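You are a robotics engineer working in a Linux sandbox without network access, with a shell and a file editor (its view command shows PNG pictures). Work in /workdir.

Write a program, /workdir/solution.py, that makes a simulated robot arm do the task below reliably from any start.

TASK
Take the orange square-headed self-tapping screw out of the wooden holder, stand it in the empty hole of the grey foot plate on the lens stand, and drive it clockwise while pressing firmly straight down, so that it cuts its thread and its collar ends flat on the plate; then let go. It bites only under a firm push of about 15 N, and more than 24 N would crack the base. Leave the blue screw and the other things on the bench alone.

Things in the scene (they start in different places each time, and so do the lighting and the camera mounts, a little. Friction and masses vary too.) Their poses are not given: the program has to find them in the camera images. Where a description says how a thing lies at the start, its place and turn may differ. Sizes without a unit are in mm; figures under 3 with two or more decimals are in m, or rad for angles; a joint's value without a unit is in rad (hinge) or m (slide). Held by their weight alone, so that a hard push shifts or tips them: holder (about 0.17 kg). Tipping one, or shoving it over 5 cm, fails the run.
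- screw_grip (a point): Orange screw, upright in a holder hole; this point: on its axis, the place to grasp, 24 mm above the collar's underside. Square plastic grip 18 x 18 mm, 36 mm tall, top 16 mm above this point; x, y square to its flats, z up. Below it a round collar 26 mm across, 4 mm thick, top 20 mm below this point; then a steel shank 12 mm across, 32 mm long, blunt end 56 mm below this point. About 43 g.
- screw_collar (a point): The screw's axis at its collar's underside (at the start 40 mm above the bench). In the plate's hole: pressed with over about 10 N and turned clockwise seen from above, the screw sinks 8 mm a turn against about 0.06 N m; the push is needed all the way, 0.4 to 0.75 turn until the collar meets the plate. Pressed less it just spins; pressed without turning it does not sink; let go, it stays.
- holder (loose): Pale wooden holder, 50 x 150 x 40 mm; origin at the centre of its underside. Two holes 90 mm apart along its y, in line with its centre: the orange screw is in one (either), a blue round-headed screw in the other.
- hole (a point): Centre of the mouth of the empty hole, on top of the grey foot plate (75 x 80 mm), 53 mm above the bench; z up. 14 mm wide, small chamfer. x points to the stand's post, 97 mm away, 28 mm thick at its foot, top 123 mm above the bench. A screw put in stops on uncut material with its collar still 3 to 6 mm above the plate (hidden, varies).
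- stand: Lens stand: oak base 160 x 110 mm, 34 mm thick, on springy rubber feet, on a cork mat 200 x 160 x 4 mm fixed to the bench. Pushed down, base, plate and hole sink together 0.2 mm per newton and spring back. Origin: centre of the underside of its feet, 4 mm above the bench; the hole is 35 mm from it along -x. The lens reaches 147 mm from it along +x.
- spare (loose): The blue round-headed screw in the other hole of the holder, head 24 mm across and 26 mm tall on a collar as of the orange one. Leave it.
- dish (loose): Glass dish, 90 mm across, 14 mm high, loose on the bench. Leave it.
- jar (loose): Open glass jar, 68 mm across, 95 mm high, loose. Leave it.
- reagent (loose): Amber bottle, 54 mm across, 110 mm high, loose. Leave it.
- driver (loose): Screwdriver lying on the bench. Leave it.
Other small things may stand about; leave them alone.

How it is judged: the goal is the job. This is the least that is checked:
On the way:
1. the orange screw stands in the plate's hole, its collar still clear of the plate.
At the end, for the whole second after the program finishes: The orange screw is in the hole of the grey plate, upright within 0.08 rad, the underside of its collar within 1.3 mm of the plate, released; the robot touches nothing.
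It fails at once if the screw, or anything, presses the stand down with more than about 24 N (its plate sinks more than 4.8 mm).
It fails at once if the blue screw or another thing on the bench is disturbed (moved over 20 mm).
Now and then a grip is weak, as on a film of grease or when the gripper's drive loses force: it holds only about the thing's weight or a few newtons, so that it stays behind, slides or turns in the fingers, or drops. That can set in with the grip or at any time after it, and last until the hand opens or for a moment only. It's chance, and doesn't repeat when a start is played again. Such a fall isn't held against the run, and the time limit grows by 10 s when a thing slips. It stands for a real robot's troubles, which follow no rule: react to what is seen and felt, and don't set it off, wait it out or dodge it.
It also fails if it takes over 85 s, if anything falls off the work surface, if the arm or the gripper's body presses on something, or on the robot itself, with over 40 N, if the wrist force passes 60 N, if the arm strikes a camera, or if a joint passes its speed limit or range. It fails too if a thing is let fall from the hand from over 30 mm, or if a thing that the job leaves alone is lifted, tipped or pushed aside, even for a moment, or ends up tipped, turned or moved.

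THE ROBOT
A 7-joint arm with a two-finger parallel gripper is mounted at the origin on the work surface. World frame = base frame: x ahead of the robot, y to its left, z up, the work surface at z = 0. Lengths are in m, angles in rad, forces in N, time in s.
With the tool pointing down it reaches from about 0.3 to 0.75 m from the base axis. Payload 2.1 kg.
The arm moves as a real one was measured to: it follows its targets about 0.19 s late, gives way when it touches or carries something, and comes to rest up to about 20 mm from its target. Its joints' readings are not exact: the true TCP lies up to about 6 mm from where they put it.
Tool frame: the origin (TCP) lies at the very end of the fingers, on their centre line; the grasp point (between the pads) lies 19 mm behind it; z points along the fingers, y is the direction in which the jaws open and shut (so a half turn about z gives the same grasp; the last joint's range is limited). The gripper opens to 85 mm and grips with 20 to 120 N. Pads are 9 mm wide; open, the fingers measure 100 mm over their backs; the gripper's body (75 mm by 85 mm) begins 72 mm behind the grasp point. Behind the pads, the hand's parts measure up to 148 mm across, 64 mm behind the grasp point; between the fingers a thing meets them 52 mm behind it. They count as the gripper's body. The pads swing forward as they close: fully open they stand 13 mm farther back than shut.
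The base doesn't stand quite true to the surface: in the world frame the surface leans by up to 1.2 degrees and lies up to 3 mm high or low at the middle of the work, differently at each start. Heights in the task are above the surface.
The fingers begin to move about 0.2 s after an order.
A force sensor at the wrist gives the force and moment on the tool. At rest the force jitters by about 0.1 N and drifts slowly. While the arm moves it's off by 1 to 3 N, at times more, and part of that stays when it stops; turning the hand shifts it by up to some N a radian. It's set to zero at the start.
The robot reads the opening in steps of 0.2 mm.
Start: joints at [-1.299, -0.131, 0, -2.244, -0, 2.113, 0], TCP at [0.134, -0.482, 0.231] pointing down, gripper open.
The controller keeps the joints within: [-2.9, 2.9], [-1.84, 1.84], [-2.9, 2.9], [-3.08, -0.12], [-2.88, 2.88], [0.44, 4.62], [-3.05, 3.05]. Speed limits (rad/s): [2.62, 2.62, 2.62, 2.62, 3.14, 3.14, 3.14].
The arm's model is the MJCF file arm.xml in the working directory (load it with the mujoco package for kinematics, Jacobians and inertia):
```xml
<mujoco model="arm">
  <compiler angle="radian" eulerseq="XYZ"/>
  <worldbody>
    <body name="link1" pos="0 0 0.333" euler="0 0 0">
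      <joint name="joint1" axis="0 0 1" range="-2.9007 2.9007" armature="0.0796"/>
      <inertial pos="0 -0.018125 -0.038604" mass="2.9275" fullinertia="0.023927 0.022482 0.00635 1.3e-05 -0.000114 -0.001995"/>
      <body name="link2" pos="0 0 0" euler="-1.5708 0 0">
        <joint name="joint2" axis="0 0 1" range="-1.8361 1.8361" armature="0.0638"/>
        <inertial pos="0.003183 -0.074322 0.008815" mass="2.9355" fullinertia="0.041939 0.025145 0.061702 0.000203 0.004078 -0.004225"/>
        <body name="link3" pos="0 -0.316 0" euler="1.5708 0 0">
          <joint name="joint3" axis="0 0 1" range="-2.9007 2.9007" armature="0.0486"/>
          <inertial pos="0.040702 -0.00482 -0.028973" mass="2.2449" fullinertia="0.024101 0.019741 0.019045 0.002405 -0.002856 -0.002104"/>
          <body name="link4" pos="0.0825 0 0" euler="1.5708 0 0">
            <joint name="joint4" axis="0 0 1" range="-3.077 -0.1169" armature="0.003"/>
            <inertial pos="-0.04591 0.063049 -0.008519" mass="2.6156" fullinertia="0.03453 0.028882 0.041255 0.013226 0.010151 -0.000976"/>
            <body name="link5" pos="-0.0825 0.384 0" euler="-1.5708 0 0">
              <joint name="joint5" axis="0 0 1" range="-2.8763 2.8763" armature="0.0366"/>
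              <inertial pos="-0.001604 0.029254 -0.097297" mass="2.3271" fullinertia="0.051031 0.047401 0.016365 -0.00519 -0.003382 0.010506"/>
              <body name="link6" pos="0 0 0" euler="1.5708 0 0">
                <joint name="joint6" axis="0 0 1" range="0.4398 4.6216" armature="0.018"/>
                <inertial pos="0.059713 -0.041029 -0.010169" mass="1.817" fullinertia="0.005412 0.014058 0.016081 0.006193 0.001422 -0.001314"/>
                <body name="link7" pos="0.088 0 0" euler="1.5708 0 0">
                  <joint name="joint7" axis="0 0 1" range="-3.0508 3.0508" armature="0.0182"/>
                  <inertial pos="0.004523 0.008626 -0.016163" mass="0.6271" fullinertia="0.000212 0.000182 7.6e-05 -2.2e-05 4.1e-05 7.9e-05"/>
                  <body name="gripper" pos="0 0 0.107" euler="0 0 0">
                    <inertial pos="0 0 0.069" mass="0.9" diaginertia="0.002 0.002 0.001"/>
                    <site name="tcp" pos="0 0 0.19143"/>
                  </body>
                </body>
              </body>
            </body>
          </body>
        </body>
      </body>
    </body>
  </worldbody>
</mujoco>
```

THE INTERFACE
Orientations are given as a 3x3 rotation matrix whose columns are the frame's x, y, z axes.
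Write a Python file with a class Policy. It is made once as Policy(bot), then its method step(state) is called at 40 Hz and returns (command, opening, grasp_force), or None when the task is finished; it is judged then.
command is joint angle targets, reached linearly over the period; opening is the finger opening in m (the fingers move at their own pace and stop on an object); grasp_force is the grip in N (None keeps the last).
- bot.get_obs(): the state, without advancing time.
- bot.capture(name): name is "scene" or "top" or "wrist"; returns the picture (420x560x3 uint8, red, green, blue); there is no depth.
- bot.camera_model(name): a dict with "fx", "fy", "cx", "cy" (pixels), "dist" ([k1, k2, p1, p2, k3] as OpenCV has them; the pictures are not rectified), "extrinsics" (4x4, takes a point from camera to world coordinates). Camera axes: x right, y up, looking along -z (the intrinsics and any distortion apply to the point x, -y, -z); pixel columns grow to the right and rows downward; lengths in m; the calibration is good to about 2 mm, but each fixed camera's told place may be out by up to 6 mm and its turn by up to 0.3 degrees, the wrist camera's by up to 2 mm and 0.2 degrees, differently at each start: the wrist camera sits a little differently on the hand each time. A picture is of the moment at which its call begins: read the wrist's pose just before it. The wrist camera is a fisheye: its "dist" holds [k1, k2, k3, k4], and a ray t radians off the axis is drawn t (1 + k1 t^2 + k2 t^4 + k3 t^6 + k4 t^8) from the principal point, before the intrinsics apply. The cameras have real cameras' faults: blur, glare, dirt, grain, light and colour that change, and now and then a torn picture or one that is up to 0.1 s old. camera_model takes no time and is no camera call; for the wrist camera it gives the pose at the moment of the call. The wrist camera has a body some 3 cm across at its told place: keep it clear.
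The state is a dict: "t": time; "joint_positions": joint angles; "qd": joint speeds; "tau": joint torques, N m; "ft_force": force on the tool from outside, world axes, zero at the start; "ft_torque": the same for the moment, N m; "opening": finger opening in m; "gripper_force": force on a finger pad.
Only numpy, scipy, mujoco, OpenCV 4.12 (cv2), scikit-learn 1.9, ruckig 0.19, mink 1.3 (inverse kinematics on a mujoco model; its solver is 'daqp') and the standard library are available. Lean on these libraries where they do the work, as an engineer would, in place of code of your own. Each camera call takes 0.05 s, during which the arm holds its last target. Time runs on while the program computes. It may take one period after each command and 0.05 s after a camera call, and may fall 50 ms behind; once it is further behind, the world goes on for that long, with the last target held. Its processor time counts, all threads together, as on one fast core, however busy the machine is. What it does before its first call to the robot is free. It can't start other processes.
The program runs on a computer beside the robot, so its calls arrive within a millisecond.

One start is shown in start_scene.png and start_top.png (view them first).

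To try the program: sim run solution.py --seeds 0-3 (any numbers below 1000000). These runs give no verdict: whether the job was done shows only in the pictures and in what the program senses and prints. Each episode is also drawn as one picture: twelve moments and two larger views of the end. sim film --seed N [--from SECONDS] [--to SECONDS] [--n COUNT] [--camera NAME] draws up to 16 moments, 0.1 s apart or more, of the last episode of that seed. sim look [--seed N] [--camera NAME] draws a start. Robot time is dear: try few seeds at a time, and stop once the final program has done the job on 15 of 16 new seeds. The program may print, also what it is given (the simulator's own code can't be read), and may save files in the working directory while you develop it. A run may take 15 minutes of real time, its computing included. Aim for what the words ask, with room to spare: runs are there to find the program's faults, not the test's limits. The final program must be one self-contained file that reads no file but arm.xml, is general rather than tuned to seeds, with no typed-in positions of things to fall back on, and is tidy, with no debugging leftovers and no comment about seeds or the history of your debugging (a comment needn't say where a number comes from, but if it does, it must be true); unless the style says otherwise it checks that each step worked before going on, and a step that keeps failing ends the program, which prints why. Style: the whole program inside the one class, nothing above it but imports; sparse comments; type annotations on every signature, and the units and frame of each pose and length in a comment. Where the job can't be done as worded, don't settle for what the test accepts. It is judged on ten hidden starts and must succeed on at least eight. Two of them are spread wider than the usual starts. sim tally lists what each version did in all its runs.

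View /workdir/start_scene.png

View /workdir/start_top.png

```bash
cd /workdir; ls -la; sim --help; sim run --help; sim film --help; sim look --help; nproc; python -V
```

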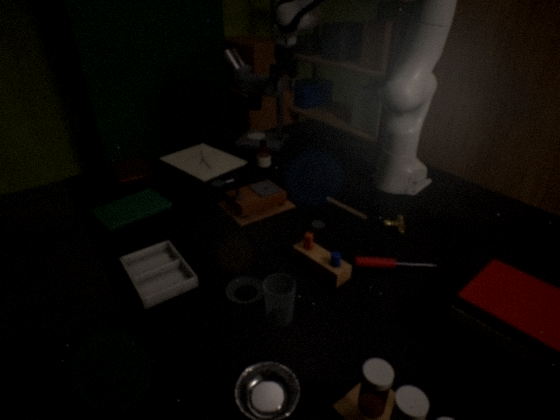

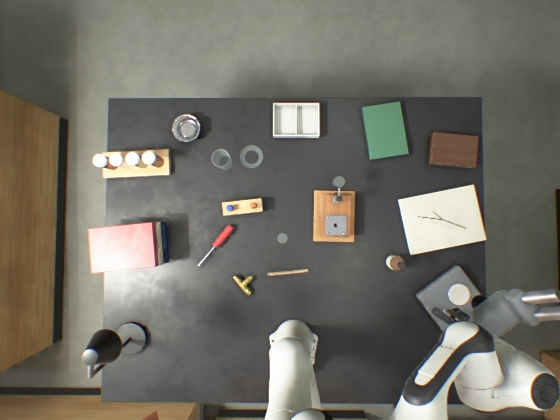

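```text
total 496
drwxr-xr-x  3 agent agent   4096 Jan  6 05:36 .
drwxr-xr-x 23 root  root    4096 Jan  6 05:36 ..
-rw-r--r--  1 agent agent   2522 Jan  1  1970 arm.xml
drwxr-xr-x  2 agent agent   4096 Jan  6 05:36 pics
-rw-r--r--  1 agent agent 247027 Jan  1  1970 start_scene.png
-rw-r--r--  1 agent agent 238517 Jan  1  1970 start_top.png
usage: sim [-h] {run,look,film,tally} ...

positional arguments:
  {run,look,film,tally}

options:
  -h, --help            show this help message and exit
usage: sim run [-h] [--seeds SEEDS] [--film] program

positional arguments:
  program

options:
  -h, --help     show this help message and exit
  --seeds SEEDS
  --film
usage: sim film [-h] [--seed SEED] [--from START] [--to STOP] [--n N]
                [--camera CAMERA]

options:
  -h, --help       show this help message and exit
  --seed SEED
  --from START
  --to STOP
  --n N
  --camera CAMERA
usage: sim look [-h] [--seed SEED] [--camera CAMERA]

options:
  -h, --help       show this help message and exit
  --seed SEED
  --camera CAMERA
4
Python 3.13.15
```

```bash
cd /workdir; for s in 0 1 2; do sim look --seed $s; done; sim look --seed 0 --camera wrist; sim look --seed 0 --camera top; ls pics; sim tally
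```

```text
picture: /workdir/pics/look_1.png
picture: /workdir/pics/look_2.png
picture: /workdir/pics/look_3.png
picture: /workdir/pics/look_4.png
picture: /workdir/pics/look_5.png
look_1.png
look_2.png
look_3.png
look_4.png
look_5.png
no runs yet
```

View /workdir/pics/look_1.png

View /workdir/pics/look_2.png

View /workdir/pics/look_4.png

View /workdir/pics/look_5.png

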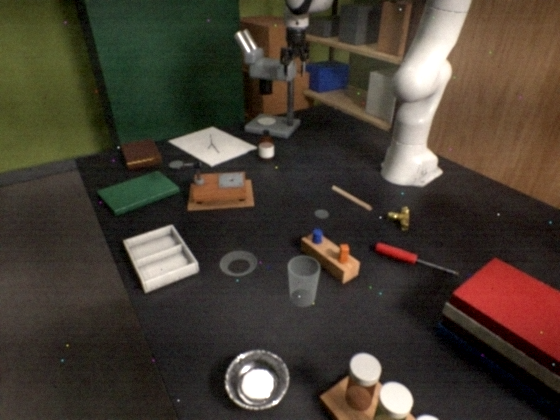

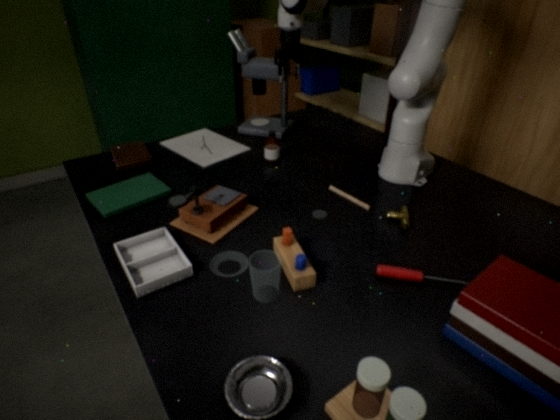

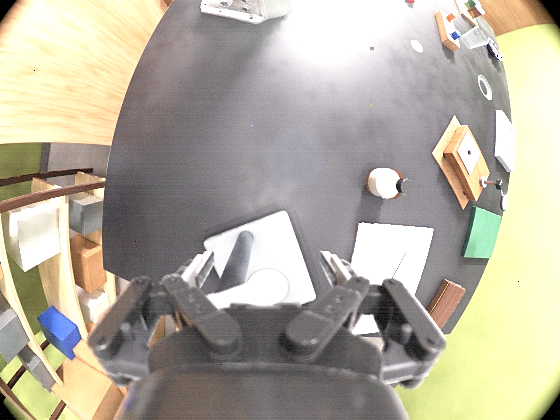

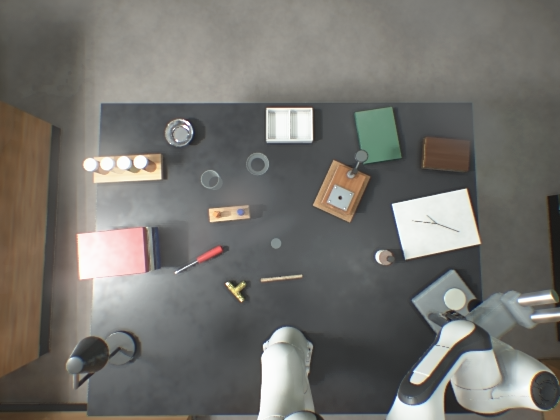

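```bash
cd /workdir; mkdir -p dev data; cat > dev/probe0.py <<'E'
import numpy as np, pickle, time, os
class Policy:
    def __init__(s,bot):
        s.bot=bot
    def step(s,st):
        d={'st':st}
        for n in ('scene','top','wrist'):
            d[n]=(s.bot.camera_model(n),[s.bot.capture(n) for _ in range(2)])
        k=len([f for f in os.listdir('data') if f.startswith('p0_')])
        pickle.dump(d,open(f'data/p0_{k}.pkl','wb'))
        if k==0:
            np.set_printoptions(precision=4,suppress=True)
            print(st)
            for n in ('scene','top','wrist'): print(n,d[n][0])
        return None
E
sim run dev/probe0.py --seeds 0-5; ls data pics; sim tally
```

```text
seed 0: ran (1.6 s)
  peaks (forces smoothed over 0.04 s; joint_speed as a share of its limit): {'wrist_N': 0.06, 'joint_speed': 0.0}
seed 1: ran (1.6 s)
  peaks (forces smoothed over 0.04 s; joint_speed as a share of its limit): {'wrist_N': 0.1, 'joint_speed': 0.0}
seed 2: ran (1.6 s)
  peaks (forces smoothed over 0.04 s; joint_speed as a share of its limit): {'wrist_N': 0.06, 'joint_speed': 0.0}
  printed:
    {'t': 0.0, 'joint_positions': array([-1.299 , -0.1265,  0.    , -2.2436, -0.    ,  2.1127,  0.    ]), 'qd': array([ 0.0017,  0.0015,  0.002 , -0.0021,  0.0016,  0.0004,  0.0002]), 'tau': array([ -0.1985, -26.7169,  -0.343 ,  23.6235,   0.6869,   2.5353,
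            -0.0214]), 'ft_force': array([0., 0., 0.]), 'ft_torque': array([ 0.0013,  0.0069, -0.0037]), 'gripper_force': 0.0, 'opening': 0.085424}
    scene {'fx': 376.075, 'fy': 375.90000000000003, 'cx': 280.375, 'cy': 209.85, 'dist': array([-0.028 ,  0.0185,  0.    ,  0.    ,  0.    ]), 'extrinsics': array([[-0.8358, -0.318 ,  0.4477,  0.9958],
           [ 0.5488, -0.4582,  0.6992,  0.7411],
           [-0.0172,  0.83  ,  0.5574,  0.6297],
           [ 0.    ,  0.    ,  0.    ,  1.    ]])}
    top {'fx': 307.7666666666667, 'fy': 307.7666666666667, 'cx': 283.56, 'cy': 205.73166666666668, 'dist': array([0., 0., 0., 0., 0.]), 'extrinsics': array([[ 0.0145,  0.9961, -0.0868,  0.4309],
           [-0.9998,  0.0155,  0.0108,  0.0281],
           [ 0.0121,  0.0867,  0.9962,  1.2306],
           [ 0.    ,  0.    ,  0.    ,  1.    ]])}
    wrist {'fx': 215.69449999999998, 'fy': 215.75049999999996, 'cx': 269.5635, 'cy': 221.32299999999998, 'dist': array([-0.0236,  0.0032, -0.0016, -0.0001]), 'extrinsics': array([[ 0.9633, -0.2612, -0.0618,  0.12  ],
           [ 0.2684,  0.9374,  0.2221, -0.4178],
           [-0.0001, -0.2305,  0.9731,  0.4006],
           [ 0.    ,  0.    ,  0.    ,  1.    ]])}
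seed 3: ran (1.6 s)
  peaks (forces smoothed over 0.04 s; joint_speed as a share of its limit): {'wrist_N': 0.06, 'joint_speed': 0.0}
seed 4: ran (1.6 s)
  peaks (forces smoothed over 0.04 s; joint_speed as a share of its limit): {'wrist_N': 0.06, 'joint_speed': 0.0}
seed 5: ran (1.6 s)
  peaks (forces smoothed over 0.04 s; joint_speed as a share of its limit): {'wrist_N': 0.05, 'joint_speed': 0.0}
6 run
data:
p0_0.pkl
p0_1.pkl
p0_2.pkl
p0_3.pkl
p0_4.pkl
p0_5.pkl

pics:
look_1.png
look_2.png
look_3.png
look_4.png
look_5.png
version 1, dev/probe0.py: 6 runs, on seeds 0-5; peak wrist force 0 N, highest fall 0 mm, largest shift of a thing to be left alone 0 mm
The program as it stands hasn't run.
```

```bash
cd /workdir; cat > dev/kin.py <<'E'
import mujoco, numpy as np
m=mujoco.MjModel.from_xml_path('/workdir/arm.xml'); d=mujoco.MjData(m)
def fk(q):
    d.qpos[:]=q; mujoco.mj_kinematics(m,d); T=np.eye(4); T[:3,:3]=d.site_xmat[0].reshape(3,3); T[:3,3]=d.site_xpos[0]; return T
np.set_printoptions(precision=4,suppress=True,linewidth=160)
E
cat > dev/v0.py <<'E'
from kin import *
import pickle,cv2
rows={n:[] for n in ('scene','top','wrist')}
for k in range(6):
    D=pickle.load(open(f'data/p0_{k}.pkl','rb'))
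    T=fk(D['st']['joint_positions'])
    if k==0: print(T)
    print(np.linalg.inv(T)@D['wrist'][0]['extrinsics'], D['top'][0]['extrinsics'][:3,3],D['wrist'][0]['fx'],D['wrist'][0]['cx'],D['st']['joint_positions'])
    for n in rows: rows[n].append(D[n][1][0][...,::-1])
for n in rows:
    r=rows[n]; cv2.imwrite(f'pics/m_{n}.png',np.vstack([np.hstack(r[:3]),np.hstack(r[3:])]))
E
PYTHONPATH=dev python dev/v0.py
```

View /workdir/pics/m_top.png

View /workdir/pics/m_wrist.png

View /workdir/pics/m_scene.png

```text
Traceback (most recent call last):
  File "/workdir/dev/v0.py", line 2, in <module>
    import pickle,cv2
ModuleNotFoundError: No module named 'cv2'
```

```text
The path /workdir/pics/m_top.png does not exist. Please provide a valid path.
```

```text
The path /workdir/pics/m_wrist.png does not exist. Please provide a valid path.
```

```text
The path /workdir/pics/m_scene.png does not exist. Please provide a valid path.
```

```bash
cd /workdir; python dev/v0.py
```

View /workdir/pics/m_top.png

View /workdir/pics/m_wrist.png

View /workdir/pics/m_scene.png

```text
[[ 0.2685 -0.9633 -0.0012  0.1341]
 [-0.9633 -0.2685  0.0042 -0.4813]
 [-0.0044 -0.     -1.      0.2291]
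 [ 0.      0.      0.      1.    ]]
[[ 0.     -0.9721 -0.2348 -0.0657]
 [-1.     -0.     -0.0001 -0.0034]
 [ 0.0001  0.2348 -0.9721 -0.1712]
 [ 0.      0.      0.      1.    ]] [0.4309 0.0281 1.2306] 215.69449999999998 269.5635 [-1.299  -0.1265  0.     -2.2436 -0.      2.1127  0.    ]
[[ 0.     -0.9721 -0.2348 -0.0657]
 [-1.     -0.     -0.0001 -0.0034]
 [ 0.0001  0.2348 -0.9721 -0.1712]
 [ 0.      0.      0.      1.    ]] [0.4417 0.0042 1.2075] 215.69449999999998 269.5635 [-1.299  -0.1265  0.     -2.2436 -0.      2.1127  0.    ]
[[ 0.     -0.9721 -0.2348 -0.0657]
 [-1.     -0.     -0.0001 -0.0034]
 [ 0.0001  0.2348 -0.9721 -0.1712]
 [ 0.      0.      0.      1.    ]] [0.4441 0.0295 1.2273] 215.69449999999998 269.5635 [-1.299  -0.1265  0.     -2.2436  0.      2.1127 -0.    ]
[[ 0.     -0.9721 -0.2348 -0.0657]
 [-1.     -0.     -0.0001 -0.0034]
 [ 0.0001  0.2348 -0.9721 -0.1712]
 [ 0.      0.      0.      1.    ]] [0.4238 0.0213 1.2281] 215.69449999999998 269.5635 [-1.299  -0.1265 -0.     -2.2436  0.      2.1127  0.    ]
[[ 0.     -0.9721 -0.2348 -0.0657]
 [-1.     -0.     -0.0001 -0.0034]
 [ 0.0001  0.2348 -0.9721 -0.1712]
 [ 0.      0.      0.      1.    ]] [0.4393 0.0194 1.2335] 215.69449999999998 269.5635 [-1.299  -0.1265  0.     -2.2436  0.      2.1127 -0.    ]
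[[ 0.     -0.9721 -0.2348 -0.0657]
 [-1.     -0.     -0.0001 -0.0034]
 [ 0.0001  0.2348 -0.9721 -0.1712]
 [ 0.      0.      0.      1.    ]] [0.4342 0.0191 1.2163] 215.69449999999998 269.5635 [-1.299  -0.1265  0.     -2.2436  0.      2.1127 -0.    ]
```

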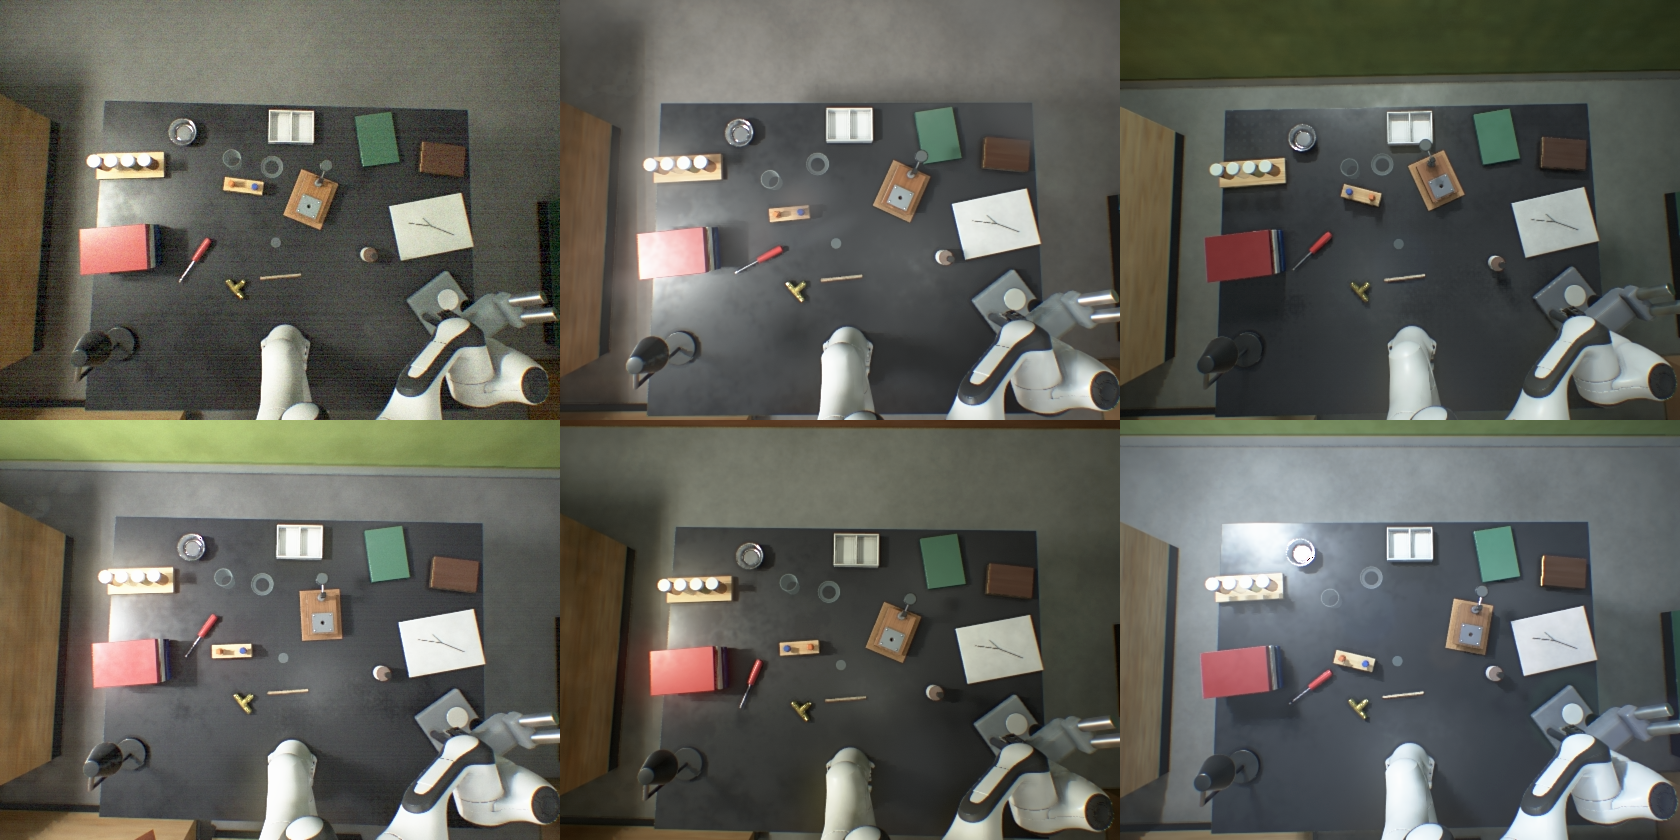

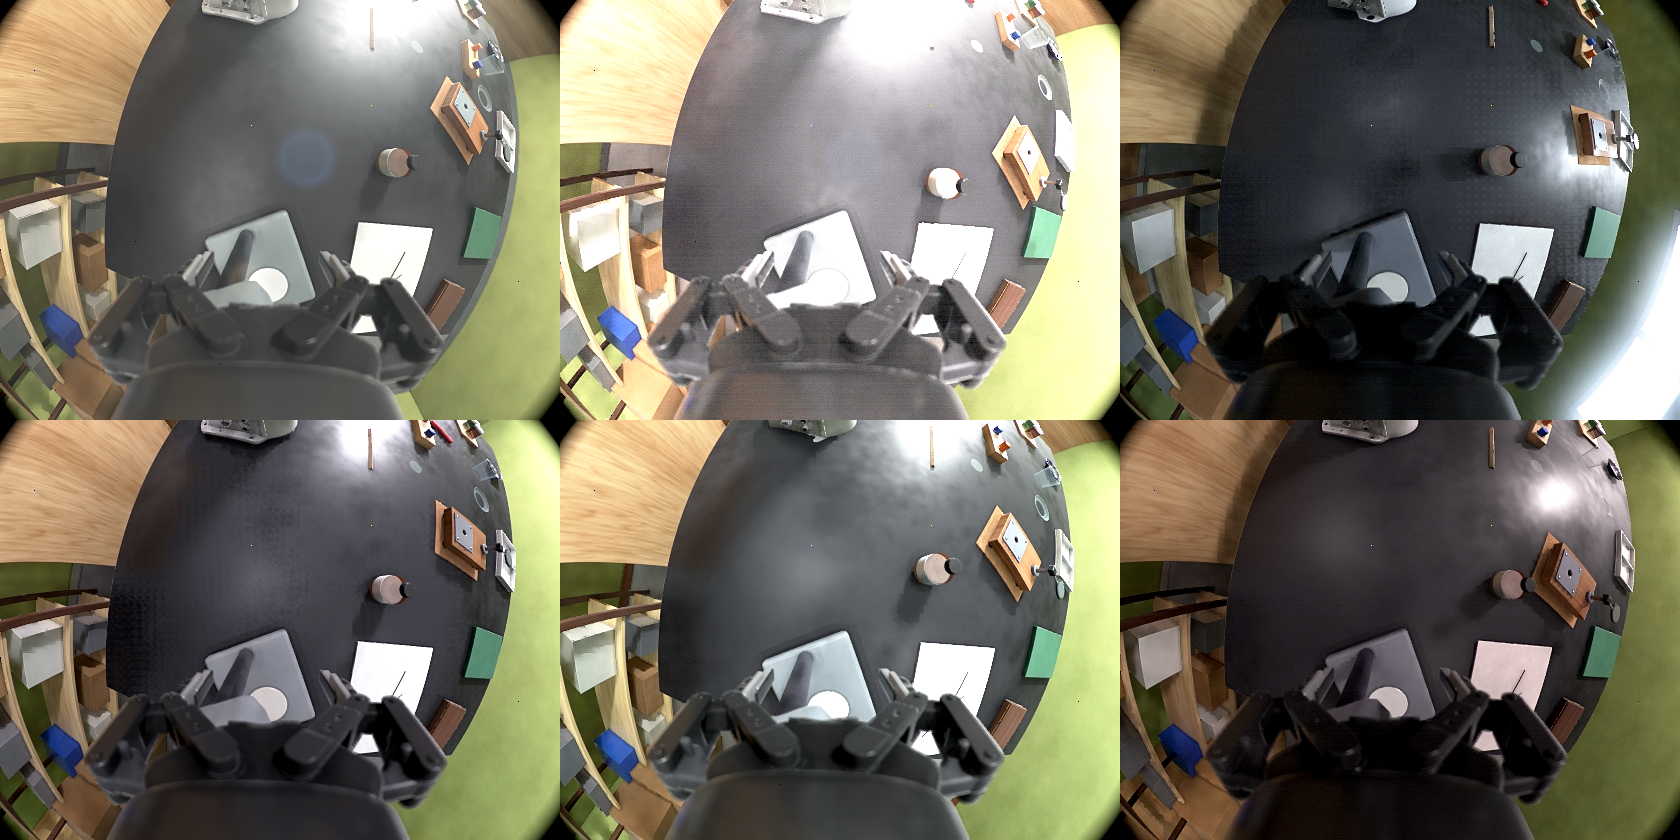

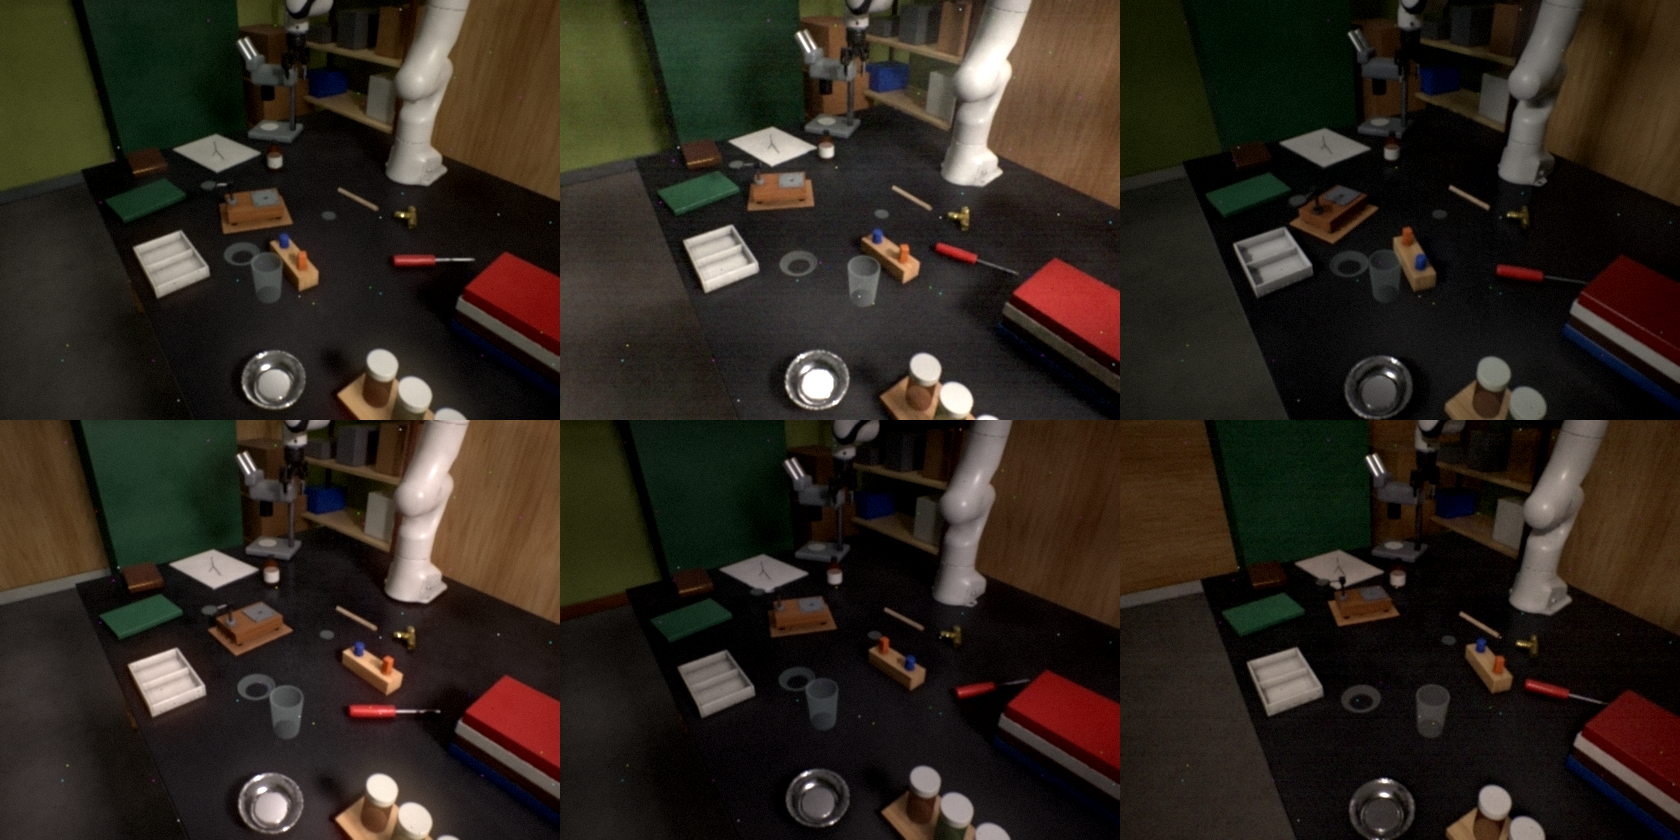

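```bash
cd /workdir; cat >> dev/kin.py <<'E'
import cv2,pickle
def project(cam,P):
    E=cam['extrinsics']; p=(P-E[:3,3])@E[:3,:3]*[1,-1,-1]; k=cam['dist']
    if len(k)==4:
        r=np.hypot(p[...,0],p[...,1])+1e-12; t=np.arctan2(r,p[...,2]); t2=t*t
        s=t*(1+t2*(k[0]+t2*(k[1]+t2*(k[2]+t2*k[3]))))/r
    else:
        r2=(p[...,0]**2+p[...,1]**2)/p[...,2]**2; s=(1+r2*(k[0]+r2*(k[1]+r2*k[4])))/p[...,2]
    return np.stack([cam['fx']*p[...,0]*s+cam['cx'],cam['fy']*p[...,1]*s+cam['cy']],-1)
def ortho(img,cam,c,z,half,res):
    xs=np.arange(-half[0],half[0]+res/2,res); ys=np.arange(-half[1],half[1]+res/2,res)
    X,Y=np.meshgrid(xs+c[0],ys+c[1],indexing='ij')
    uv=project(cam,np.stack([X,Y,np.full_like(X,z)],-1)).astype(np.float32)
    return cv2.remap(img,uv[...,0],uv[...,1],cv2.INTER_CUBIC)
E
cat > dev/v1.py <<'E'
from kin import *
r=[]
for k in range(6):
    D=pickle.load(open(f'data/p0_{k}.pkl','rb'))
    r.append(ortho(D['top'][1][0],D['top'][0],(0.52,0),0.05,(0.22,0.4),0.001)[::-1,::-1,::-1])
cv2.imwrite('pics/t.png',np.vstack([np.hstack(r[i:i+2]) for i in (0,2,4)]))
E
python dev/v1.py
```

View /workdir/pics/t.png

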